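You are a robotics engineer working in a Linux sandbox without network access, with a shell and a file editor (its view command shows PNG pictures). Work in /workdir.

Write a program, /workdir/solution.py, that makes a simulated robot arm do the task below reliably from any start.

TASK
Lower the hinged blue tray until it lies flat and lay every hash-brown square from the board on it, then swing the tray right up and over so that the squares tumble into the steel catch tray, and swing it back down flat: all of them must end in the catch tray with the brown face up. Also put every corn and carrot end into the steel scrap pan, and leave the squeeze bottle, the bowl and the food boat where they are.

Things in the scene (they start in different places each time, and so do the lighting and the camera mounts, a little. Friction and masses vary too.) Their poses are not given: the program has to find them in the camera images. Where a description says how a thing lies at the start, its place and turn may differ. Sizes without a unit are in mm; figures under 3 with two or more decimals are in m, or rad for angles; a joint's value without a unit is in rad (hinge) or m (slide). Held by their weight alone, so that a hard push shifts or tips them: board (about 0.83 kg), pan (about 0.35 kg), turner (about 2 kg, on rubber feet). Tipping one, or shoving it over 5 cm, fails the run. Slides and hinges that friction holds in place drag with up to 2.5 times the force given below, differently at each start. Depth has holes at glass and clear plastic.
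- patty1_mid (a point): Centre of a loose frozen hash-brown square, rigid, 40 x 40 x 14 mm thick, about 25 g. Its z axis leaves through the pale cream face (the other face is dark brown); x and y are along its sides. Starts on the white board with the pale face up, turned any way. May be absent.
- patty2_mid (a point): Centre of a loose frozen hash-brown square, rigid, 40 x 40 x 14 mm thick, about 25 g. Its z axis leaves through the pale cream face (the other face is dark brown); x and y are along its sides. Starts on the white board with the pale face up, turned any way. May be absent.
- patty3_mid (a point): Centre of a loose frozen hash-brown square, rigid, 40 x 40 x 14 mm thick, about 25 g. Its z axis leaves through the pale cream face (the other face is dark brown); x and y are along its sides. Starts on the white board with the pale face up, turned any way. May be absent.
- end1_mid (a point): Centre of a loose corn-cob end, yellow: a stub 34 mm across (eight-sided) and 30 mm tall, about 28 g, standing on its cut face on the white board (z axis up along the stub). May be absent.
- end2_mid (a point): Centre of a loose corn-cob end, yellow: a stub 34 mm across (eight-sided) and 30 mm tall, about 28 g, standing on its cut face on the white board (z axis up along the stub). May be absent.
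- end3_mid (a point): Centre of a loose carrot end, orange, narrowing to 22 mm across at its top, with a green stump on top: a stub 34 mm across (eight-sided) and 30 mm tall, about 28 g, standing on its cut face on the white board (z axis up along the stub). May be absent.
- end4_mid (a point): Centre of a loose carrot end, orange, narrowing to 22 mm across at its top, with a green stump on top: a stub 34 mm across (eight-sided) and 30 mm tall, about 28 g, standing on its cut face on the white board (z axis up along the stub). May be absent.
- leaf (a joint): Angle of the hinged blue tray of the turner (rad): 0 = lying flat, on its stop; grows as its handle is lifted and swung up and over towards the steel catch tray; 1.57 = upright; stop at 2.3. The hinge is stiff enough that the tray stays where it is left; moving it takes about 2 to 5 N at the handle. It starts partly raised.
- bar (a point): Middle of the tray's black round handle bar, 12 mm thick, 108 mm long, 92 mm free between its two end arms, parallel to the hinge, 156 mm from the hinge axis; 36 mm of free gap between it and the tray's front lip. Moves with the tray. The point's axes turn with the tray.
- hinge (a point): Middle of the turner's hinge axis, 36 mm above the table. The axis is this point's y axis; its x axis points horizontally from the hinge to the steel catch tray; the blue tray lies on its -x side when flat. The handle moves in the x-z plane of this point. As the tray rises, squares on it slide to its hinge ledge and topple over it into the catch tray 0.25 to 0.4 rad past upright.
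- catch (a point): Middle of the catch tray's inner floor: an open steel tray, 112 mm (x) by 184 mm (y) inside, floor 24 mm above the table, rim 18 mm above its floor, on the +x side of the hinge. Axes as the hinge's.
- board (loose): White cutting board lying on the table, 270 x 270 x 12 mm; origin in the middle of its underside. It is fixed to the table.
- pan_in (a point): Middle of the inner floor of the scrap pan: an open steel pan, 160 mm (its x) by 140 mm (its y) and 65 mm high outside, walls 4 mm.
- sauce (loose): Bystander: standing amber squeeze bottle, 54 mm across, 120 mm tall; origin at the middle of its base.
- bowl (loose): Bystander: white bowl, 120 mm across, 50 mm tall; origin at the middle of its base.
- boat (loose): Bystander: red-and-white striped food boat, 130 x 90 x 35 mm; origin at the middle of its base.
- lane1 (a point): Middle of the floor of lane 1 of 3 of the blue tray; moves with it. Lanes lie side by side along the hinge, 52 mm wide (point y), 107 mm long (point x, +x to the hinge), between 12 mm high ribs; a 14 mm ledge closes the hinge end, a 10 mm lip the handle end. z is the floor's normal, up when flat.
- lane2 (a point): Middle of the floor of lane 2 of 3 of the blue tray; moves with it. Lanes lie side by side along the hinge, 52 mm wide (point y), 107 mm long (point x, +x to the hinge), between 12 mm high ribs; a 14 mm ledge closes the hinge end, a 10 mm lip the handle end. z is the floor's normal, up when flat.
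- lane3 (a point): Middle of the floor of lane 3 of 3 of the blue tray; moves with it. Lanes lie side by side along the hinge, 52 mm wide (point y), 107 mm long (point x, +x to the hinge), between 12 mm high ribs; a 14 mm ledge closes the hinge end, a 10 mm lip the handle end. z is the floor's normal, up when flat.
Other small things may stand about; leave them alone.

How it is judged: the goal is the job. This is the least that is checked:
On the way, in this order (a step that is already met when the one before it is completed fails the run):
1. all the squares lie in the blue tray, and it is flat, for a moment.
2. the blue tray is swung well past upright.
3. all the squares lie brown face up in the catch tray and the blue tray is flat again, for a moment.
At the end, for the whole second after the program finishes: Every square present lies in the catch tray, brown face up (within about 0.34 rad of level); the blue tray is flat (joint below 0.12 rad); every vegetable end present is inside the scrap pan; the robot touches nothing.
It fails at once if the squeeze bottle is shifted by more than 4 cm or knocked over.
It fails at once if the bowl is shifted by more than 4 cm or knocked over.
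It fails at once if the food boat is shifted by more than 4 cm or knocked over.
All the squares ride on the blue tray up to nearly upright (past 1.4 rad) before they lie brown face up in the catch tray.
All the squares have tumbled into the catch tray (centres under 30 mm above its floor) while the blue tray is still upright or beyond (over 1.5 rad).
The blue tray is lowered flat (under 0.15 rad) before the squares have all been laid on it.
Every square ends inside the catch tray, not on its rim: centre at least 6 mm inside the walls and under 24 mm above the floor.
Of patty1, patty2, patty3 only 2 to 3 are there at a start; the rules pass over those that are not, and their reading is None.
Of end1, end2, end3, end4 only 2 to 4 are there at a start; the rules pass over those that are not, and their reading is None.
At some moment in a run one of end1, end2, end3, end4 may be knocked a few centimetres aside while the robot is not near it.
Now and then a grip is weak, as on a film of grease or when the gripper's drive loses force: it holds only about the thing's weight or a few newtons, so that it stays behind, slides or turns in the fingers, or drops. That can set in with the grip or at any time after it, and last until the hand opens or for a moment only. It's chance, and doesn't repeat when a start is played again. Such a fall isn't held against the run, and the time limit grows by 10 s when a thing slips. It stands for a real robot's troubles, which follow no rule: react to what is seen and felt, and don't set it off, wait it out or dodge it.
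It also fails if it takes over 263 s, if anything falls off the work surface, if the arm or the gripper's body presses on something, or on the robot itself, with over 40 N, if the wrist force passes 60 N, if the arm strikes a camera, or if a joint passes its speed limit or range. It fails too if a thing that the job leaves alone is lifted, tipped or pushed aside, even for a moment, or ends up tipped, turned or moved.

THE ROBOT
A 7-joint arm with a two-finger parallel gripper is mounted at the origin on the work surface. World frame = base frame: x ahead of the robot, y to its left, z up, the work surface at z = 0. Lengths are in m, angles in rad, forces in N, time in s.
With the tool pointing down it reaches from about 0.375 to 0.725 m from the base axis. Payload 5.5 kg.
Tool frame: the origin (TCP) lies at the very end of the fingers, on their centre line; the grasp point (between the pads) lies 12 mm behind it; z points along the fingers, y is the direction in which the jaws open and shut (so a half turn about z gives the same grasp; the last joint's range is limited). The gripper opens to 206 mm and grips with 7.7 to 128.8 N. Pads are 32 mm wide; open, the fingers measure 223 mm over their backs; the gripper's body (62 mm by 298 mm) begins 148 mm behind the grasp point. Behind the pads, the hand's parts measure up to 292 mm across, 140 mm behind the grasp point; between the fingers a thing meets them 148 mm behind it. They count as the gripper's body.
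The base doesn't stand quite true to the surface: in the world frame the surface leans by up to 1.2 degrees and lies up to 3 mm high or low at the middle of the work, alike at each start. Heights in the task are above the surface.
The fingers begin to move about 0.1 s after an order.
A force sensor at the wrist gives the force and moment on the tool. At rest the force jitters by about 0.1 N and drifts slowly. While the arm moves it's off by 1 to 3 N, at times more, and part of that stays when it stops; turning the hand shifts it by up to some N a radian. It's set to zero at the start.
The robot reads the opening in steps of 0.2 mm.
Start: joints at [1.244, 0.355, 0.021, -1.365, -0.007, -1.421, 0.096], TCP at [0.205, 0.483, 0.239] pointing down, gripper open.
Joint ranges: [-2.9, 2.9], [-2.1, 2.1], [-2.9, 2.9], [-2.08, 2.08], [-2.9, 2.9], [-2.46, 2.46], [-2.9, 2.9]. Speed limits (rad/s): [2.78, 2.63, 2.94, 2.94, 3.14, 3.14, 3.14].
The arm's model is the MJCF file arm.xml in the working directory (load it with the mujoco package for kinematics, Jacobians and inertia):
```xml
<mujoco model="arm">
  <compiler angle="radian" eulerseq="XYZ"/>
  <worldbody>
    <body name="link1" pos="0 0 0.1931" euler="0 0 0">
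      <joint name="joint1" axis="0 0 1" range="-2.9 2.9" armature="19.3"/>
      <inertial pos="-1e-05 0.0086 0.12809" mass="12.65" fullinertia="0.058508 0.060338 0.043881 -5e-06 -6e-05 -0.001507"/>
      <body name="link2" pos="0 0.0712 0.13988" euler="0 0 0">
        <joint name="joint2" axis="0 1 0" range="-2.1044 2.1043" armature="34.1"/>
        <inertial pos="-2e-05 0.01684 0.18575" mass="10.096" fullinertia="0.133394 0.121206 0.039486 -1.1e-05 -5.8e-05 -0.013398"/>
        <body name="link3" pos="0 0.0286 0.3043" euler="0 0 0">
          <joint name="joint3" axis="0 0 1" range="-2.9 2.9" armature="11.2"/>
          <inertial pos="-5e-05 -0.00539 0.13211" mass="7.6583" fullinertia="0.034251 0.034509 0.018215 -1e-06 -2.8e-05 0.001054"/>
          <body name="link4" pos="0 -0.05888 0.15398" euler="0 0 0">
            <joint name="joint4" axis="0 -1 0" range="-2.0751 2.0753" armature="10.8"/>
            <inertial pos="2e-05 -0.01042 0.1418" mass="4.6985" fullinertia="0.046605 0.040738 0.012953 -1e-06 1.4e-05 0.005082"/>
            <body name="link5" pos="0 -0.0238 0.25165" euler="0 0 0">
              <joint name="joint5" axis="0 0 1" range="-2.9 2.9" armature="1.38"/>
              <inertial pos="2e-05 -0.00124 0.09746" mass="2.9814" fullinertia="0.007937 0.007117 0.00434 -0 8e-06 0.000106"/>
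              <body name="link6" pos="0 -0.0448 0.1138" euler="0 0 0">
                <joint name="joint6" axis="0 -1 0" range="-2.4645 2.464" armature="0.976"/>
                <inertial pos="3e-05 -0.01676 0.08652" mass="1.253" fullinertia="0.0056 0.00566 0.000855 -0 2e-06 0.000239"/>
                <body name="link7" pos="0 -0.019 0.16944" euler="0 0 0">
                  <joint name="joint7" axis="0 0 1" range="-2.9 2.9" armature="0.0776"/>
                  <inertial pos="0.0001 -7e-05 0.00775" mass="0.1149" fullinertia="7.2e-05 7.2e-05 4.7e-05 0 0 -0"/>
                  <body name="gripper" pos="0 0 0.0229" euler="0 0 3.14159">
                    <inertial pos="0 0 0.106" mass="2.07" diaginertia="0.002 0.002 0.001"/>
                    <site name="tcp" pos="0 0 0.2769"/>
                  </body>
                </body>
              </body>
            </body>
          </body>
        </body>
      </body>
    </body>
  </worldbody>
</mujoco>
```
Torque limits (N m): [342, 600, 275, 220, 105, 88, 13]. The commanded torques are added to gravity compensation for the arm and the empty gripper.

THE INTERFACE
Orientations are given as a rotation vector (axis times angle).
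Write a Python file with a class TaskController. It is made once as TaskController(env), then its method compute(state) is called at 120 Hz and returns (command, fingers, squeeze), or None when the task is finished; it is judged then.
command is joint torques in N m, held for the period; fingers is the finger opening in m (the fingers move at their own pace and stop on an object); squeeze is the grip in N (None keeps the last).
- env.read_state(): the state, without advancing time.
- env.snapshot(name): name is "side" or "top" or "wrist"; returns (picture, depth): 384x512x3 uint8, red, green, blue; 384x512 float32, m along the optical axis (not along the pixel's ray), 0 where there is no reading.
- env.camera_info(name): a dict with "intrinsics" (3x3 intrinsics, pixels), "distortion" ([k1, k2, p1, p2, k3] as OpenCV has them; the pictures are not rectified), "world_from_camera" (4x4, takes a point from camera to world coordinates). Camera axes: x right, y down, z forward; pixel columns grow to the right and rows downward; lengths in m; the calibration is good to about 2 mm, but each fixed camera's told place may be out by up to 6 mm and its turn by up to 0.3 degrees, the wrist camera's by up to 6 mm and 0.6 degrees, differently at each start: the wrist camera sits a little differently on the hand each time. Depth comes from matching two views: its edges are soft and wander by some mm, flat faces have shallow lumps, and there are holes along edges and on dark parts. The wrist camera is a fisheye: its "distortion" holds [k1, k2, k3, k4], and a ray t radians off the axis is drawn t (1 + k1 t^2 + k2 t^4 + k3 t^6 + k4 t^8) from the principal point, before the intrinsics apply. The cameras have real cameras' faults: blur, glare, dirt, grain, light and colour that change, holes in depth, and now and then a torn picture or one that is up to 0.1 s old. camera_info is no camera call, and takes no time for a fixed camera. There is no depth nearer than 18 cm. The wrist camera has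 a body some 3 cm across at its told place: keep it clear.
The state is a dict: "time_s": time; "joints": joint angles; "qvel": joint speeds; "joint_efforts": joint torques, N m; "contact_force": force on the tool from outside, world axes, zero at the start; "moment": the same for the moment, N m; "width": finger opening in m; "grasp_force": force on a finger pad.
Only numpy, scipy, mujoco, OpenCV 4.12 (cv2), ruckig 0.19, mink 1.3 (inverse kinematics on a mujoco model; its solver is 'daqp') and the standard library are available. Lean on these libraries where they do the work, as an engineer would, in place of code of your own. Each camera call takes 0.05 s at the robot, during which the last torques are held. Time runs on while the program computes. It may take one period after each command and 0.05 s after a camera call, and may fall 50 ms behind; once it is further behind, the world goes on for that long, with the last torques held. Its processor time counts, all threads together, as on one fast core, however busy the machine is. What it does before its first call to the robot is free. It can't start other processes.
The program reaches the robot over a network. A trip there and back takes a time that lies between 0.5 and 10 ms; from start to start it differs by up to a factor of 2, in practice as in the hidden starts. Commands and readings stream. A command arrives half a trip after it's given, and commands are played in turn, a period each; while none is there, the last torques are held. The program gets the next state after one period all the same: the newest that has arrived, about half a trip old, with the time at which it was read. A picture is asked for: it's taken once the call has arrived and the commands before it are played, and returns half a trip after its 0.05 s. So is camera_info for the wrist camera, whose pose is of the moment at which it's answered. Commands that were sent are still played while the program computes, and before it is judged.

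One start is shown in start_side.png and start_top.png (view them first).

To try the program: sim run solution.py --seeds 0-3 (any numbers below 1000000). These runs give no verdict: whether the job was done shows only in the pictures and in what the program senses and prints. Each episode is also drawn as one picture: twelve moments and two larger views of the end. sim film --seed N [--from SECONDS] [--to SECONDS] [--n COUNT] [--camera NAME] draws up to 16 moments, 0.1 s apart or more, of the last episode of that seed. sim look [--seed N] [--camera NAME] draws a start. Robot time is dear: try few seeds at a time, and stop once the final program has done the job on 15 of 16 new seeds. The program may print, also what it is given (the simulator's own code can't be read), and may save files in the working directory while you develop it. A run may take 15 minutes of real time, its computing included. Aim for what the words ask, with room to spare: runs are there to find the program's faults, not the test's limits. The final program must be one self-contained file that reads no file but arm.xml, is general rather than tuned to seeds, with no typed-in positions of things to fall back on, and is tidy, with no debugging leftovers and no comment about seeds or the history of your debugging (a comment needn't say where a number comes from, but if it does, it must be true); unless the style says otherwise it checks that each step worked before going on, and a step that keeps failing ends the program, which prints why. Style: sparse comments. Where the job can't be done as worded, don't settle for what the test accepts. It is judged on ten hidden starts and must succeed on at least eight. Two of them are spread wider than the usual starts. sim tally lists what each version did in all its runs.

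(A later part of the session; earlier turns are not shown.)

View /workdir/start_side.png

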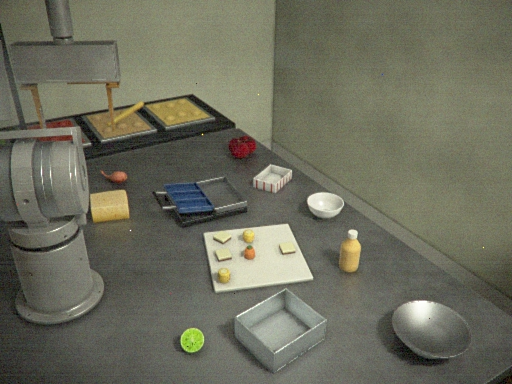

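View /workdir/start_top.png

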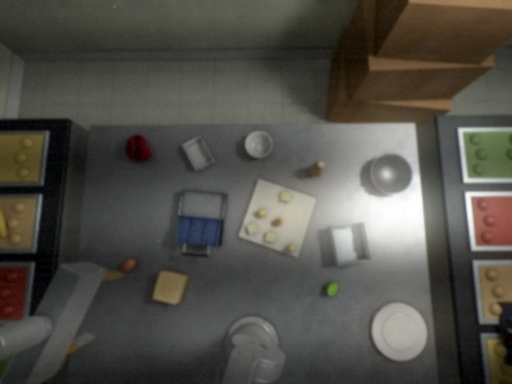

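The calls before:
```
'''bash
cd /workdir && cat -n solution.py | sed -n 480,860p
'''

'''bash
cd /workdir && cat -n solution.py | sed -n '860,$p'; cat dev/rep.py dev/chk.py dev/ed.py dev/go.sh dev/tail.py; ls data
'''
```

```text
   480	    return end.warm and 0.026 < end.top - end.base < 0.038 and np.mean(height[ring] > 0.018) < 0.3
   481	
   482	
   483	def plan_grasp(item, height, support, grasps):
   484	    """Picks the one of grasps (place, cost) that best clears the surroundings.
   485	
   486	    Returns its place, the opening, the fingertip height and the height of the tallest thing at the fingers.
   487	    """
   488	    own = np.zeros(MAP_SHAPE, bool)
   489	    own[cell_of(item.cells)] = True
   490	    distance = np.linalg.norm(MAP_XY - item.xy, axis=2)
   491	    others = np.where(grow(own, 0.006) | (distance < 0.025), support, np.fmax(height, support))
   492	    around = (distance < 0.07) & (others > item.base + 0.004)
   493	    obstacles, heights, own_heights = MAP_XY[around], others[around], height[cell_of(item.cells)]
   494	    deepest = max(item.base + 0.003, item.top - 0.029)
   495	    options = []
   496	    for place, cost in grasps:
   497	        across = place.local(item.cells)[:, 1]
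   498	        span = 2 * np.abs(across).max()
   499	        shoulder = min(own_heights[side * across > 0.25 * span].max(initial=0) for side in (-1, 1))
   500	        u, v = np.abs(place.local(obstacles)).T
   501	        for margin in (0.008, 0.004):
   502	            opening = max(span, 0.034) + 2 * margin
   503	            gaps = np.maximum(u - PAD_WIDTH / 2, v - opening / 2 - FINGER_THICKNESS)
   504	            for tip in np.arange(deepest, max(item.top - 0.004, deepest + 0.001), 0.003):
   505	                clearance = gaps[heights > tip].min(initial=0.01)
   506	                if clearance < -0.004:
   507	                    continue
   508	                penalty = 0.03 * (clearance < 0.001) + 0.03 * (shoulder < tip + 0.005)
   509	                score = cost + penalty + 0.5 * (max(span, 0.03) - clearance - margin) + tip
   510	                options.append((score, place, opening, tip, max(item.top, heights[gaps < 0.005].max(initial=0))))
   511	    if not options:
   512	        raise Failure('an item lies where the fingers have no room')
   513	    return min(options, key=lambda option: option[0])[1:]
   514	
   515	
   516	class Handle:
   517	    """Leads the tray's bar along its arc, with the hand upright and the bar turning between the pads."""
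   518	
   519	    def __init__(self, arm, hinge, angle):
   520	        self.arm, self.hinge, self.angle = arm, hinge, angle
   521	        self.give = np.zeros(2)  # away from the hinge, along the hinge
   522	        self.drift = np.zeros(2)
   523	        self.bias, self.load = None, 0.0
   524	
   525	    def directions(self):
   526	        """Away from the hinge, along the hinge, and the way up the arc."""
   527	        x, sin, cos = heading(self.hinge.yaw), np.sin(self.angle), np.cos(self.angle)
   528	        return np.array([sin * UP - cos * x, np.cross(UP, x), cos * UP + sin * x])
   529	
   530	    def fingertip(self):
   531	        return np.append(self.hinge.xy, HINGE_HEIGHT - BAR_DEPTH) + (self.give + [BAR_RADIUS, 0]) @ self.directions()[:2]
   532	
   533	    def follow(self):
   534	        """Yields to forces across the arc; returns False if the bar is lost or binds."""
   535	        arm = self.arm
   536	        force = self.directions() @ (arm.force - self.bias)
   537	        steep = np.sin(self.angle)**2
   538	        # The bar tends to roll along a pad. A light grip lets it skid, and its push upwards is partly resisted.
   539	        arm.squeeze = np.interp(self.angle, [0.3, 0.9], [20.0, 8.0])
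   540	        excess = force[:2] - np.clip(force[:2], [-2.5 + steep, -1.5], [-0.5 + 6 * steep**3, 1.5])
   541	        mobility = np.array([0.002 - 0.0011 * steep, 0.0008])
   542	        self.drift += 0.2 * (mobility * excess - self.drift)
   543	        self.give = np.clip(self.give + self.drift * DT, [-0.008 - 0.02 * (1 - steep), -0.008], 0.008)
   544	        self.load = force[2]
   545	        arm.pose[:3] = self.fingertip()
   546	        return arm.width > EMPTY_WIDTH and np.linalg.norm(force) < 28 and force[0] * steep > -10
   547	
   548	    def grip(self):
   549	        yield from self.arm.wait(0.15)
   550	        self.bias = self.arm.force
   551	        for _ in self.arm.fingers(0.0):
   552	            self.follow()
   553	            yield
   554	        return self.follow()
   555	
   556	    def turn(self, goal, speed, stop_load=np.inf):
   557	        for self.angle, *_ in self.arm.profile([self.angle, 0, 0, 0], [goal, 0, 0, 0], speed, 1.0):
   558	            if not self.follow():
   559	                return False
   560	            if self.load > stop_load:
   561	                break
   562	            yield
   563	        return True
   564	
   565	    def release(self):
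   566	        self.arm.pose[:3] = self.arm.tcp
   567	        yield from self.arm.fingers(0.03)
   568	
   569	    def reseat(self):
   570	        """With the tray steep, lets go and takes back the depth that the bar has rolled down the pads."""
   571	        yield from self.release()
   572	        self.angle -= self.give[0] / np.tan(self.angle) / BAR_RADIUS
   573	        self.give[0] = 0
   574	        tip = self.fingertip()
   575	        yield from self.arm.move(tip[:2], tip[2], speed=PROBING_SPEED)
   576	        return (yield from self.grip())
   577	
   578	
   579	class TaskController:
   580	    def __init__(self, env):
   581	        self.env = env
   582	        self.arm = Arm()
   583	        self.camera = None
   584	        self.board = self.pan = self.hinge = None
   585	        self.tray_angle = None
   586	        self.scenery = self.support = self.hazard = self.modelled = self.surveyed = None
   587	        self.counts, self.hints, self.blocked = {}, {}, []
   588	        self.pale = None
   589	        self.job = self.run()
   590	
   591	    def compute(self, state):
   592	        self.arm.sense(state)
   593	        try:
   594	            next(self.job)
   595	        except StopIteration:
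   596	            return None
   597	        return self.arm.torque(), self.arm.opening, self.arm.squeeze
   598	
   599	    def run(self):
   600	        try:
   601	            self.camera = WristCamera(self.env, self.arm)
   602	            yield from self.survey()
   603	            yield from self.measure_turner()
   604	            yield from self.work_tray(over=False)
   605	            yield from self.clear_ends()
   606	            yield from self.turn_squares()
   607	            if not (yield from self.clear_ends()):
   608	                raise Failure('not all the vegetable ends can be seen in the pan')
   609	            print('Done: the squares are turned and the ends are in the pan.')
   610	        except Failure as failure:
   611	            print(f'Stopped: {failure}.')
   612	        yield from self.arm.move_z(max(self.arm.pose[2], ABOVE_TRAY))
   613	        yield from self.arm.wait(0.2)
   614	
   615	    # Looking
   616	
   617	    def ceiling(self, start, goal, radius):
   618	        """The height of the tallest thing beside a straight way."""
   619	        way = np.zeros(MAP_SHAPE, np.uint8)
   620	        cv2.line(way, *(tuple(map(int, cell_of(end)[::-1])) for end in (start, goal)), 1, round(2 * radius / CELL))
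   621	        return max(self.hazard[way > 0].max(), 0.05)
   622	
   623	    def travel(self, xy, z, yaw, opening):
   624	        """Moves the empty hand over whatever is in the way; the fingers only move once they are clear."""
   625	        arm = self.arm
   626	        clear = self.ceiling(arm.pose[:2], xy, max(arm.width, opening) / 2 + 0.025) + 0.025
   627	        if arm.pose[2] < clear:
   628	            yield from arm.move_z(clear)
   629	        arm.opening = opening
   630	        yield from arm.move(xy, max(z, clear), yaw)
   631	        if z < clear:
   632	            yield from arm.fingers(opening)
   633	            yield from arm.move_z(z)
   634	
   635	    def snap(self):
   636	        yield from self.arm.wait(0.12)
   637	        yield from self.arm.rest()
   638	        return self.camera.capture()
   639	
   640	    def look(self, xy, z, yaw=None):
   641	        """Takes a view with the camera as nearly above xy as the arm's reach allows."""
   642	        if yaw is None:
   643	            yaw = np.clip(self.arm.pose[3], azimuth(xy) - 1.9, azimuth(xy) + 1.9)
   644	        spot = xy - self.camera.overhang * heading(yaw)[:2]
   645	        spot *= np.clip(np.linalg.norm(spot), *LOOK_REACH) / np.linalg.norm(spot)
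   646	        opening = FULL_OPENING if z >= WIDE_LOOK else 0.1
   647	        yield from self.travel(spot, max(z, self.ceiling(spot, spot, opening / 2 + 0.025) + 0.025), yaw, opening)
   648	        return (yield from self.snap())
   649	
   650	    def believable(self, item):
   651	        """Out on the table, only something food-like on ground that the survey saw bare can be a lost item."""
   652	        return self.modelled[cell_of(item.xy)] or (
   653	            item.solid and item.warm and self.surveyed[cell_of(item.cells)].mean() > 0.85
   654	            and GRASP_REACH[0] < np.linalg.norm(item.xy) < GRASP_REACH[1])
   655	
   656	    def see(self, kind, views):
   657	        height, colours = self.camera.height_map(views)
   658	        # Only what is coloured like food is looked for inside the margins around other things.
   659	        foodlike = (colours[..., 0] > 1.12 * colours[..., 2]) & (height < 0.048)
   660	        ground = np.where(foodlike, self.support, self.hazard)
   661	        return list(filter(self.believable, find_items(kind, height, colours, ground))), height
   662	
   663	    def sweep(self):
   664	        """Views of the whole reachable table."""
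   665	        views = []
   666	        yield from self.arm.move_z(0.3)
   667	        self.arm.opening = FULL_OPENING
   668	        for bearing in np.linspace(0.8, -0.8, 5) * (1 if self.arm.pose[1] > 0 else -1):
   669	            yield from self.arm.move(0.53 * heading(bearing)[:2], 0.3, bearing)
   670	            views.append((yield from self.snap()))
   671	        return views
   672	
   673	    def map_scenery(self, views):
   674	        """Finds the board, the pan and the turner, and records what else stands on the table."""
   675	        tallest = np.nan_to_num(self.camera.height_map(views, np.fmax)[0])
   676	        height, colours = self.camera.height_map(views)
   677	        self.board = find_template('board', height, BOARD_TEMPLATE, np.pi / 2)
   678	        self.pan = find_template('scrap pan', tallest, PAN_TEMPLATE, np.pi)
   679	        self.hinge = find_template('turner', height, TURNER_TEMPLATE, 2 * np.pi)
   680	        board = self.board.surrounds(MAP_XY, BOARD_HALF, BOARD_HALF)
   681	        self.camera.white *= np.median(colours[board & np.isfinite(height)], axis=0)
   682	        self.modelled = ((board & (tallest < 0.055)) | self.pan.surrounds(MAP_XY, *PAN_HALF)
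   683	                         | self.hinge.covers(MAP_XY, -0.18, 0.125, -0.105, 0.105))
   684	        self.surveyed = self.modelled | np.isfinite(height)
   685	        tight, wide = (np.where(~self.modelled & (layer > 0.006), layer, 0) for layer in (height, tallest))
   686	        self.scenery = np.array([cv2.dilate(cv2.morphologyEx(layer, cv2.MORPH_OPEN, disk(0.002)), disk(margin))
   687	                                 for layer, margin in ((tight, 0.002), (wide, 0.006))])
   688	        self.map_support()
   689	
   690	    def map_support(self):
   691	        """Heights of all but the loose items: as they are (support), and with margins and depth smear (hazard)."""
   692	        fixtures = np.zeros(MAP_SHAPE, np.float32)
   693	        pan = self.pan.surrounds(MAP_XY, *PAN_HALF + 0.003)
   694	        surfaces = [(self.board.surrounds(MAP_XY, BOARD_HALF + 0.003, BOARD_HALF + 0.003), BOARD_TOP),
   695	                    (pan, PAN_FLOOR), (pan & ~self.pan.surrounds(MAP_XY, *PAN_HALF - 0.009), PAN_RIM),
   696	                    (self.hinge.covers(MAP_XY, -0.125, 0.125, -0.105, 0.105), CATCH_FLOOR)]
   697	        if self.tray_angle is None or self.tray_angle > FLAT:
   698	            surfaces.append((self.hinge.covers(MAP_XY, -0.165, 0.115, -0.09, 0.09), HINGE_HEIGHT + BAR_RADIUS + 0.01))
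   699	        for region, top in surfaces:
   700	            fixtures[region] = np.maximum(fixtures[region], top)
   701	        near = self.hinge.surrounds(MAP_XY, 0.18, 0.11)
   702	        xy, tops = MAP_XY[near], fixtures[near]
   703	        for box in np.vstack([TRAY_BOXES, HANDLE_BOXES, BASE_BOXES]):
   704	            region = self.hinge.covers(xy, *box[:4] + [-0.003, 0.003, -0.003, 0.003])
   705	            tops[region] = np.maximum(tops[region], HINGE_HEIGHT + box[5])
   706	        fixtures[near] = tops
   707	        self.support, self.hazard = np.maximum(self.scenery, fixtures)
   708	
   709	    def near_board(self, item, margin):
   710	        return self.board.surrounds(item.xy, BOARD_HALF + margin, BOARD_HALF + margin)
   711	
   712	    def board_items(self, views):
   713	        """The ends on the board or just knocked off it, and the squares on it."""
   714	        height, colours = self.camera.height_map(views)
   715	        bare = BOARD_TOP * self.board.surrounds(MAP_XY, BOARD_HALF + 0.003, BOARD_HALF + 0.003)
   716	        ends = [end for end in find_items(END, height, colours, bare)
   717	                if self.near_board(end, -0.015) or (self.near_board(end, KNOCK_RANGE) and stands_alone(end, height))]
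   718	        for end in ends:
   719	            height[np.linalg.norm(MAP_XY - end.xy, axis=2) < 0.024] = 0
   720	        return ends, [item for item in find_items(SQUARE, height, colours, bare) if item.flat and self.near_board(item, 0)]
   721	
   722	    def landmarks(self, views):
   723	        groups = []
   724	        for view in views:
   725	            height = self.camera.height_map([view])[0]
   726	            for item in sum(self.board_items([view]), []):
   727	                if item.hidden:
   728	                    continue
   729	                crown = item.cells[height[cell_of(item.cells)] > item.top - 0.005].mean(0)
   730	                sighting = view, self.camera.to_camera(view, np.append(crown, item.top))
   731	                group = next((group for xy, group in groups if np.linalg.norm(xy - item.xy) < 0.025), None)
   732	                if group is None:
   733	                    groups.append((item.xy, [sighting]))
   734	                else:
   735	                    group.append(sighting)
   736	        return [group for _, group in groups if len(group) > 1]
   737	
   738	    def survey(self):
   739	        arm, camera = self.arm, self.camera
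   740	        views = yield from self.sweep()
   741	        camera.calibrate(views)
   742	        self.map_scenery(views)
   743	        yield from arm.relevel(camera.table())
   744	        close = []
   745	        for turn in (-1.6, -0.5, 0.5, 1.6):
   746	            yaw = azimuth(self.board.xy) + turn
   747	            close.append((yield from self.look(self.board.xy + 0.02 * heading(yaw)[:2], WIDE_LOOK, yaw)))
   748	        landmarks = self.landmarks(close + views)
   749	        if len(landmarks) < 2:
   750	            raise Failure('too few things seen on the board to calibrate the camera')
   751	        camera.calibrate(views + close, landmarks)
   752	        self.map_scenery(views + close)
   753	        ends, squares = self.board_items(close)
   754	        # An end that is knocked aside meanwhile is missing from the merged views, and must not count as scenery.
   755	        sightings = [ends] + [self.board_items([view])[0] for view in close[::-1]]
   756	        ends = max(sightings, key=len)
   757	        for end in sum(sightings, []):
   758	            if not self.near_board(end, -0.02):
   759	                self.scenery[(np.linalg.norm(MAP_XY - end.xy, axis=2) < 0.036) & (self.scenery < end.top + 0.012)] = 0
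   760	        self.map_support()
   761	        if not squares:
   762	            raise Failure('no squares seen on the board')
   763	        for kind, items in ((END, ends), (SQUARE, squares)):
   764	            self.counts[kind], self.hints[kind] = len(items), [item.xy for item in items]
   765	        self.pale = np.median([square.colour for square in squares], axis=0)
   766	        print(f'Found {len(squares)} squares and {len(ends)} vegetable ends.')
   767	        yield from arm.relevel(camera.table())
   768	        yield from self.touch_board(camera.height_map(close[-2:], np.fmax)[0])
   769	
   770	    def touch_board(self, height):
   771	        """Finds the camera's height error by touching a bare spot of the board."""
   772	        arm = self.arm
   773	        bare = self.board.surrounds(MAP_XY, BOARD_HALF, BOARD_HALF) & (np.abs(height - BOARD_TOP) < 0.005)
   774	        room = np.minimum(cv2.distanceTransform(bare.astype(np.uint8), cv2.DIST_L2, 5) * CELL, 0.045)
   775	        spot = MAP_XY.reshape(-1, 2)[np.argmax(room - 0.1 * np.abs(np.linalg.norm(MAP_XY, axis=2) - 0.53))]
   776	        yield from arm.rest()
   777	        yield from self.travel(spot, 0.08, arm.pose[3], 0.01)
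   778	        yield from arm.fingers(0.01)
   779	        yield from arm.move_z(BOARD_TOP + 0.013, 0.12)
   780	        yield from arm.wait(0.1)
   781	        contact = yield from arm.descend(BOARD_TOP - 0.012, 0.008, 3.0)
   782	        yield from arm.move_z(0.08)
   783	        if contact is None:
   784	            raise Failure('the board is not where the camera sees it')
   785	        self.camera.lift += contact - BOARD_TOP
   786	        yield from arm.relevel(self.camera.table())
   787	
   788	    # The tray
   789	
   790	    def tray_yaw(self):
   791	        """The hand's yaw with the jaws across the bar."""
   792	        middle = azimuth(self.hinge.xy) + 0.6
   793	        return middle + wrap(self.hinge.yaw + np.pi / 2 - middle, np.pi)
   794	
   795	    def measure_turner(self):
   796	        views = []
   797	        yield from self.arm.move_z(ABOVE_TRAY)
   798	        for spots in ([(0.03, 0.01), (-0.08, 0.01)], [(-0.12, -0.04), (0.08, -0.04)]):
   799	            for spot in spots:
   800	                views.append((yield from self.look(self.hinge.point(spot), ABOVE_TRAY, self.tray_yaw())))
   801	            guess = self.hinge
   802	            if len(views) > 2:
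   803	                guess = find_template('turner', self.camera.height_map(views)[0], TURNER_TEMPLATE, 2 * np.pi)
   804	            hinge, angle, share = fit_turner(np.vstack([self.camera.to_table(view) for view in views]), guess)
   805	            if share > 0.6:
   806	                self.hinge, self.tray_angle = hinge, angle
   807	                self.map_support()
   808	                return views
   809	        raise Failure('cannot make out the turner')
   810	
   811	    def swing(self, over):
   812	        """Takes the bar, swings the tray over if asked, and lays it flat. Returns whether it went over."""
   813	        arm = self.arm
   814	        handle = Handle(arm, self.hinge, max(self.tray_angle, 0.0))
   815	        tip = handle.fingertip()
   816	        yield from self.travel(tip[:2], max(tip[2] + 0.06, 0.1), self.tray_yaw(), 0.034)
   817	        yield from arm.fingers(0.034)
   818	        yield from arm.move_z(tip[2] + 0.031)
   819	        if (yield from arm.descend(tip[2], PROBING_SPEED)) is not None:
   820	            return False
   821	        held, went_over = (yield from handle.grip()), False
   822	        if held and over:
   823	            went_over = (yield from handle.turn(1.6, 0.5)) and (yield from handle.turn(OVER, 0.35))
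   824	            held = went_over and (yield from handle.reseat())
   825	        if held and (yield from handle.turn(min(handle.angle, 0.08), 0.5)):
   826	            yield from handle.turn(-0.12, 0.06, stop_load=max(handle.load, 3.0) + 5.0)
   827	        yield from handle.release()
   828	        return went_over
   829	
   830	    def work_tray(self, over):
   831	        """Leaves the tray flat, after swinging it over if asked; returns views of the result."""
   832	        for _ in range(6):
   833	            if (yield from self.swing(over)):
   834	                over = False
   835	            views = yield from self.measure_turner()
   836	            if not over and self.tray_angle < FLAT:
   837	                return views
   838	            print(f'The tray stands at {self.tray_angle:.2f} rad; gripping it again.')
   839	        raise Failure('the tray will not follow the hand')
   840	
   841	    # Loose items
   842	
   843	    def close_look(self, kind, xy, wanted):
   844	        """Looks straight down on the wanted item nearest to xy; returns it and the height map, or None."""
   845	        views = []
   846	        for attempt in range(3):
   847	            aside = 0.04 * len(views) * heading(self.arm.pose[3] + np.pi / 2 + 2.0 * attempt)[:2]
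   848	            view = yield from self.look(xy + aside, CLOSE_LOOK)
   849	            items, height = self.see(kind, views + [view])
   850	            item = min(filter(wanted, items), key=lambda item: np.linalg.norm(item.xy - xy), default=None)
   851	            if item is None:
   852	                return None
   853	            if np.linalg.norm(item.xy - xy) < 0.04:
   854	                if not item.hidden:
   855	                    break
   856	                views.append(view)
   857	            xy = item.xy
   858	        return item, height
   859	
   860	    def next_item(self, kind, wanted):
```

```text
   860	    def next_item(self, kind, wanted):
   861	        hints = self.hints[kind]
   862	        while hints:
   863	            hints.sort(key=lambda xy: -np.linalg.norm(xy - self.arm.pose[:2]))
   864	            found = yield from self.close_look(kind, hints.pop(), wanted)
   865	            if found:
   866	                hints[:] = [xy for xy in hints if np.linalg.norm(xy - found[0].xy) > 0.02]
   867	                return found
   868	        return None
   869	
   870	    def pick(self, kind, item, height):
   871	        """Closes the fingers on an item; returns how far they stand beside its middle, along the pads."""
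   872	        arm, grasps = self.arm, []
   873	        turns, shifts = (2, (0, -0.007, 0.007)) if kind is SQUARE else (24, (0, -0.005, 0.005, -0.01, 0.01))
   874	        for yaw in (arm.nearest_yaw(item.xy, item.yaw + np.pi * k / turns) for k in range(turns)):
   875	            repeats = sum(np.linalg.norm(item.xy - tried.xy) < 0.012 and abs(wrap(yaw - tried.yaw, np.pi)) < 0.1
   876	                          for tried in self.blocked)
   877	            grasps += [(Place(*item.xy + shift * heading(yaw)[:2], yaw),
   878	                        0.001 * abs(yaw - arm.pose[3]) + 0.7 * abs(shift) + 0.04 * repeats)
   879	                       for shift in shifts]
   880	        place, opening, tip, clear = plan_grasp(item, height, self.support, grasps)
   881	        yield from arm.rest()
   882	        yield from self.travel(place.xy, max(clear + 0.03, 0.075), place.yaw, opening)
   883	        yield from arm.fingers(opening)
   884	        yield from arm.move_z(clear + 0.007, 0.15)
   885	        contact = yield from arm.descend(tip, PROBING_SPEED)
   886	        if contact is None or contact < item.top - 0.005:
   887	            yield from arm.wait(0.1)
   888	            yield from arm.fingers(0.0)
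   889	        else:
   890	            self.blocked.append(place)
   891	        return -place.local(item.xy)[0]
   892	
   893	    def way_out(self, item):
   894	        """A step away from a taller thing beside an item, which may overhang it; None if there is none."""
   895	        offsets = item.xy - MAP_XY[self.scenery[0] > item.top + 0.005]
   896	        offsets = offsets[np.linalg.norm(offsets, axis=1) < 0.032]
   897	        return 0.018 * heading(azimuth(offsets.mean(0)))[:2] if len(offsets) > 10 else None
   898	
   899	    def topple(self):
   900	        """Tips over a square that stands on its edge between the fingers; a level push would only slide it."""
   901	        arm, along = self.arm, self.hinge.axes[0]
   902	        yield from arm.move_z(HINGE_HEIGHT + 0.02, 0.1)
   903	        yield from arm.fingers(0.08)
   904	        yield from arm.move(arm.pose[:2] - 0.031 * along, arm.pose[2], speed=0.08)
   905	        yield from arm.move(arm.pose[:2] - 0.024 * along, arm.pose[2] + 0.026, speed=0.04)
   906	
   907	    def transfer(self, kind, item, height, targets, floor, target_yaw):
   908	        """Sets an item down on the first target that feels free and returns that target.
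   909	
   910	        If the item is lost or snags on the way, notes where to look for it and returns None.
   911	        """
   912	        arm = self.arm
   913	        step = self.way_out(item)
   914	        shift = yield from self.pick(kind, item, height)
   915	        hang, bias, last_held = arm.pose[2] - item.base, arm.force, item.xy
   916	
   917	        def carrying(motion):
   918	            nonlocal last_held
   919	            for _ in motion:
   920	                if np.linalg.norm(arm.force - bias) > 12:
   921	                    arm.pose[:3] = arm.tcp
   922	                    yield from arm.fingers(arm.width + 0.012)
   923	                    break
   924	                if arm.width > max(max(arm.widths) - 0.002, EMPTY_WIDTH):
   925	                    last_held = arm.tcp[:2]
   926	                yield
   927	            return arm.opening == 0 and arm.width > EMPTY_WIDTH
   928	
   929	        if step is not None:
   930	            yield from carrying(arm.move(arm.pose[:2] + step, arm.pose[2] + 0.013, speed=0.03))
   931	        for target in targets:
   932	            yaw = arm.nearest_yaw(target, target_yaw)
   933	            carry = self.ceiling(arm.pose[:2], target, 0.05) + hang + 0.015
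   934	            held = ((yield from carrying(arm.move_z(carry, 0.15)))
   935	                    and (yield from carrying(arm.move(target + shift * heading(yaw)[:2], carry, yaw, 0.25, 0.7)))
   936	                    and (yield from carrying(arm.move_z(min(carry, floor + hang + 0.042), 0.15))))
   937	            if not held:
   938	                break
   939	            yield from arm.descend(floor + hang + 0.001, PROBING_SPEED, 5.0)
   940	            if arm.pose[2] < floor + hang + 0.018:
   941	                break
   942	        held = held and arm.width > EMPTY_WIDTH
   943	        if held:
   944	            on_edge = kind is SQUARE and arm.width < 2 * SQUARE_THICKNESS
   945	            yield from arm.fingers(arm.width + 0.012)
   946	            if on_edge:
   947	                yield from self.topple()
   948	        else:
   949	            print(f'No hold on a {kind.name}; looking for it again.')
   950	            self.hints[kind].append(last_held)
   951	        yield from arm.move_z(max(arm.pose[2], 0.09))
   952	        return target if held else None
   953	
   954	    def in_pan(self, item):
   955	        return self.pan.surrounds(item.xy, *PAN_HALF)
   956	
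   957	    def clear_ends(self):
   958	        """Puts the ends in the pan; returns whether all of them are seen there."""
   959	        def stray(item):
   960	            return not self.in_pan(item)
   961	
   962	        slots = [self.pan.point(slot) for slot in ((0.034, 0.026), (-0.034, -0.026), (0.034, -0.026), (-0.034, 0.026))]
   963	        filled, swept = [], False
   964	        for _ in range(self.counts[END] + 9):
   965	            found = yield from self.next_item(END, stray)
   966	            if found:
   967	                slots.sort(key=lambda xy: -min((np.linalg.norm(xy - other) for other in filled), default=0))
   968	                slot = yield from self.transfer(END, *found, slots, PAN_FLOOR, self.pan.yaw + np.pi / 2)
   969	                if slot is not None:
   970	                    filled.append(slot)
   971	                    continue
   972	            view = yield from self.look(self.pan.xy, WIDE_LOOK)
   973	            filled = [end.xy for end in self.see(END, [view])[0] if self.in_pan(end)]
   974	            if self.hints[END]:
   975	                continue
   976	            view = yield from self.look(self.board.xy, WIDE_LOOK)
   977	            ends = list(filter(stray, self.see(END, [view])[0]))
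   978	            complete = len(filled) >= self.counts[END]
   979	            if complete:
   980	                ends = [end for end in ends if self.near_board(end, KNOCK_RANGE)]
   981	            elif not ends and not swept:
   982	                swept = True
   983	                ends = list(filter(stray, self.see(END, (yield from self.sweep()))[0]))
   984	            if not ends:
   985	                return complete
   986	            self.hints[END] = [end.xy for end in ends]
   987	        raise Failure('a vegetable end cannot be got into the pan')
   988	
   989	    def seated(self, square):
   990	        x, y = self.hinge.local(square.xy)
   991	        return (square.flat and -0.1 < x < -0.015 and np.abs(y - np.array(LANES)).min() < 0.01
   992	                and abs(wrap(square.yaw - self.hinge.yaw, np.pi / 2)) < 0.3)
   993	
   994	    def turned(self, square):
   995	        red, green = square.colour[:2] / self.pale[:2]
   996	        return square.flat and self.hinge.covers(square.xy, 0.008, 0.104, -0.084, 0.084) and green < 0.9 * red
   997	
   998	    def inspect_turner(self):
   999	        """Makes sure that the turner is in place with its tray flat; returns the squares in sight."""
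  1000	        views = [(yield from self.look(self.hinge.point((-0.02, 0.0)), CLOSE_LOOK + 0.02, self.tray_yaw()))]
  1001	        hinge, angle, _ = fit_turner(self.camera.to_table(views[0]), self.hinge)
  1002	        if angle > FLAT or np.linalg.norm(hinge.xy - self.hinge.xy) > 0.003:
  1003	            views = yield from self.measure_turner()
  1004	            if self.tray_angle > FLAT:
  1005	                views = yield from self.work_tray(over=False)
  1006	        squares = self.see(SQUARE, views)[0]
  1007	        if any(square.hidden for square in squares):
  1008	            views.append((yield from self.look(self.hinge.point((-0.07, 0.03)), CLOSE_LOOK + 0.02)))
  1009	            squares = self.see(SQUARE, views)[0]
  1010	        return squares
  1011	
  1012	    def load_squares(self, finished):
  1013	        """Seats every square that isn't finished in a lane of its own."""
  1014	        def placed(item):
  1015	            return self.seated(item) or finished(item)
  1016	
  1017	        def stray(item):
  1018	            return not placed(item) and not self.in_pan(item)
  1019	
  1020	        swept = False
  1021	        for _ in range(self.counts[SQUARE] + 9):
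  1022	            squares = yield from self.inspect_turner()
  1023	            if sum(map(placed, squares)) >= self.counts[SQUARE]:
  1024	                return
  1025	            self.hints[SQUARE] += [square.xy for square in squares if stray(square)]
  1026	            found = yield from self.next_item(SQUARE, stray)
  1027	            if found:
  1028	                taken = [self.hinge.local(square.xy)[1] for square in squares
  1029	                         if np.linalg.norm(square.xy - found[0].xy) > 0.02
  1030	                         and self.hinge.covers(square.xy, -0.12, 0.12, -0.1, 0.1) and (placed(square) or square.base > 0.03)]
  1031	                lane = max(LANES, key=lambda y: min((abs(y - other) for other in taken), default=-y))
  1032	                yield from self.transfer(SQUARE, *found, [self.hinge.point((SEAT, lane))], HINGE_HEIGHT, self.tray_yaw())
  1033	            elif not swept:
  1034	                swept = True
  1035	                self.hints[SQUARE] = [item.xy for item in self.see(SQUARE, (yield from self.sweep()))[0] if stray(item)]
  1036	            else:
  1037	                raise Failure('a square cannot be found')
  1038	        raise Failure('a square cannot be laid in the tray')
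  1039	
  1040	    def turn_squares(self):
  1041	        squares = self.board_items([(yield from self.look(self.board.xy, WIDE_LOOK))])[1]
  1042	        if len(squares) >= self.counts[SQUARE]:
  1043	            self.counts[SQUARE], self.hints[SQUARE] = len(squares), [square.xy for square in squares]
  1044	        for attempt in range(3):
  1045	            yield from self.load_squares(self.turned if attempt else lambda square: False)
  1046	            views = yield from self.work_tray(over=True)
  1047	            if sum(map(self.turned, self.see(SQUARE, views)[0])) >= self.counts[SQUARE]:
  1048	                return
  1049	            print('Not every square lies brown face up in the catch tray; trying again.')
  1050	        raise Failure('a square keeps landing wrongly')
import sys,glob,pickle,time;sys.path.insert(0,'/workdir')
from solution import *
np.set_printoptions(precision=4,suppress=True,linewidth=170)
INFO=pickle.load(open('/workdir/data/p0.pkl','rb'))['wrist'][1]
class Env:
    def camera_info(s,n): return dict(INFO,world_from_camera=s.cur[3])
    def snapshot(s,n):
        s.i=(s.i+1)%3; return cv2.imdecode(s.cur[1],1),(cv2.imdecode(s.cur[2][s.i],-1)/5000).astype(np.float32)
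def load(f):
    D=pickle.load(open(glob.glob(f)[0],'rb'));env=Env();env.i=0;c=TaskController(env);V=[]
    for v in D['views']:
        env.cur=v;c.arm.data.site_xpos[0]=v[5];c.arm.data.site_xmat[0]=v[4].ravel()
        if c.camera is None: c.camera=WristCamera(env,c.arm)
        V.append((round(v[0],1),c.camera.capture()))
    c.camera.fit=D['fit'];c.camera.lift=D['lift'];c.map_scenery([v for t,v in V[:9]])
    c.hinge=Place(*D['hinge']);c.tray_angle=0;c.map_support();c.pale=np.median([i.colour for i in c.board_items([v for t,v in V[5:9]])[1]],axis=0)
    return D,c,dict(V)
col=lambda h,m=.1:cv2.applyColorMap(np.clip((np.nan_to_num(h,nan=-1)+.01)/m*255,0,255).astype(np.uint8),cv2.COLORMAP_TURBO)
import sys;sys.path.insert(0,'dev')
from rep import *
import solution,multiprocessing as mp
def one(f):
    out=[];om=optimize.minimize
    def m(*a,**k):
        r=om(*a,**k);out.append(round(float(r.fun),2));return r
    optimize.minimize=m
    D,c,V=load(f);optimize.minimize=om
    T=list(V);out.append([[len(x) for x in c.board_items([V[t]])] for t in T[5:9]]);col=[]
    for t in T[11:]:
        for k in (END,SQUARE):
            for i in c.see(k,[V[t]])[0]:
                if '15083' not in f and not(c.board.surrounds(i.xy,.135,.135) or c.in_pan(i) or c.hinge.covers(i.xy,-.18,.125,-.105,.105)): out.append((t,k.name[0],i.xy.round(3),round(float(i.top),3),len(i.cells)))
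                if k is SQUARE and i.flat and c.hinge.covers(i.xy,-.12,.12,-.1,.1): col.append((i.base<.03,(i.colour[1]/c.pale[1])/(i.colour[0]/c.pale[0])))
    b=[x for k,x in col if k] or [0];p=[x for k,x in col if not k] or [0]
    return f,c.pale,out,'brown %.2f-%.2f pale %.2f-%.2f'%(min(b),max(b),min(p),max(p))
with mp.Pool(4) as p:
    for r in p.imap(one,[f for f in sorted(glob.glob('data/r_*')) if f[7:12] not in ('15007','15083','17997','18756','18325','18542','19273','16266','17497')]): print(*r)
class Ed:
    def __init__(s,f='/workdir/solution.py'): s.f=f; s.s=open(f).read()
    def R(s,a,b):
        assert s.s.count(a)>=1,a
        s.s=s.s.replace(a,b)
    def block(s,start,end,new):
        i=s.s.index(start);j=s.s.index(end,i);s.s=s.s[:i]+new+s.s[j:]
    def save(s): open(s.f,'w').write(s.s)
cd /workdir; cat solution.py dev/tail.py > dev/traced.py; sim run dev/traced.py --seeds $1


import pickle,os,time,traceback
np.set_printoptions(precision=4,suppress=True,linewidth=170)
_T=TaskController; _side=[]; SIDE=os.path.exists('/workdir/dev/SIDE')
_now=[0.]; _ev=[]; _views=[]
_print=print
def print(*a):
    _print(f'[{_now[0]:6.1f}]',*a); _ev.append((_now[0],a))
_cap=WristCamera.capture
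def capture(self):
    env=self.env; got=[]
    class Spy:
        def camera_info(_,n): return env.camera_info(n)
        def snapshot(_,n): got.append(env.snapshot(n)); return got[-1]
    self.env=Spy(); v=_cap(self); self.env=env
    _views.append((_now[0],got,v.pose,v.tool_axes,self.arm.data.site_xpos[0].copy())); return v
WristCamera.capture=capture
_ft=fit_turner
def fit_turner(*a):
    r=_ft(*a); print('turner',r[0].xy,round(r[0].yaw,4),round(r[1],3),round(r[2],2)); return r
class TaskController(_T):
    def __init__(s,env):
        super().__init__(env); s.log=[]; s.swinging=False; s.nxt=0; s.dumped=False
    def see(s,kind,views):
        r=super().see(kind,views)
        _ev.append((_now[0],('see',kind.name,[(i.xy.round(4),round(float(i.yaw),2),round(float(i.base),4),round(float(i.top),4),i.colour,bool(i.flat),bool(i.hidden),len(i.cells),s.hinge.local(i.xy).round(4)) for i in r[0]])))
        return r
    def touch_board(s,h):
        yield from super().touch_board(h); print('fit',s.camera.fit,'lift',round(s.camera.lift,4),'board',s.board.xy,'pan',s.pan.xy)
    def transfer(s,kind,item,*a):
        t=_now[0]; r=yield from super().transfer(kind,item,*a); _ev.append((t,('transfer',kind.name,item.xy,r,_now[0]))); return r
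    def swing(s,over):
        t=_now[0]; s.swinging=over; r=yield from super().swing(over); s.swinging=False; _ev.append((t,('swing',over,r,_now[0],s.hinge.xy,s.hinge.yaw))); return r
    def compute(s,st):
        _now[0]=st['time_s']
        try: r=super().compute(st)
        except Exception:
            _print(traceback.format_exc()); r=None
        a=s.arm
        if SIDE and s.swinging and st['time_s']>s.nxt:
            s.nxt=st['time_s']+.5; _side.append((st['time_s'],cv2.imencode('.png',s.env.snapshot('side')[0][100:260,100:330])[1]))
        if np.linalg.norm(st['contact_force'])>38 and not s.dumped:
            s.dumped=True; print('HIGH FORCE',st['contact_force'],a.pose)
        if r is not None:
            s.log.append(np.r_[st['time_s'],a.pose,a.tcp,st['contact_force'],st['width'],st['grasp_force'],a.opening,st['joints'],r[0]])
        if r is None:
            pl=lambda p:None if p is None else (*p.xy,p.yaw)
            f=f'/workdir/data/r_{int(time.time())%100000}_{os.getpid()}.pkl'
            pickle.dump(dict(side=_side,log=np.array(s.log),ev=_ev,views=[(t,cv2.imencode('.jpg',g[1][0],[1,92])[1],[cv2.imencode('.png',(np.clip(x[1],0,6)*5000).astype(np.uint16))[1] for x in g],*o) for t,g,*o in _views],fit=s.camera.fit,lift=s.camera.lift,board=pl(s.board),pan=pl(s.pan),hinge=pl(s.hinge),support=s.support,scenery=s.scenery,pale=s.pale),open(f,'wb')); _print(f)
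        return r
first.pkl
k107.pkl
p0.pkl
r_15007_10889.pkl
r_15083_10890.pkl
r_15553_23126.pkl
r_15822_27853.pkl
r_15830_27852.pkl
r_15845_27856.pkl
r_16266_14174.pkl
r_16535_20552.pkl
r_16553_20549.pkl
r_16596_20547.pkl
r_16628_20553.pkl
r_16996_8989.pkl
r_17269_14696.pkl
r_17497_19650.pkl
r_17997_25571.pkl
r_18325_3542.pkl
r_18542_10485.pkl
r_18756_17763.pkl
r_19273_24862.pkl
r_19760_947.pkl
r_20683_20126.pkl
s0_2514.pkl
st.pkl
```

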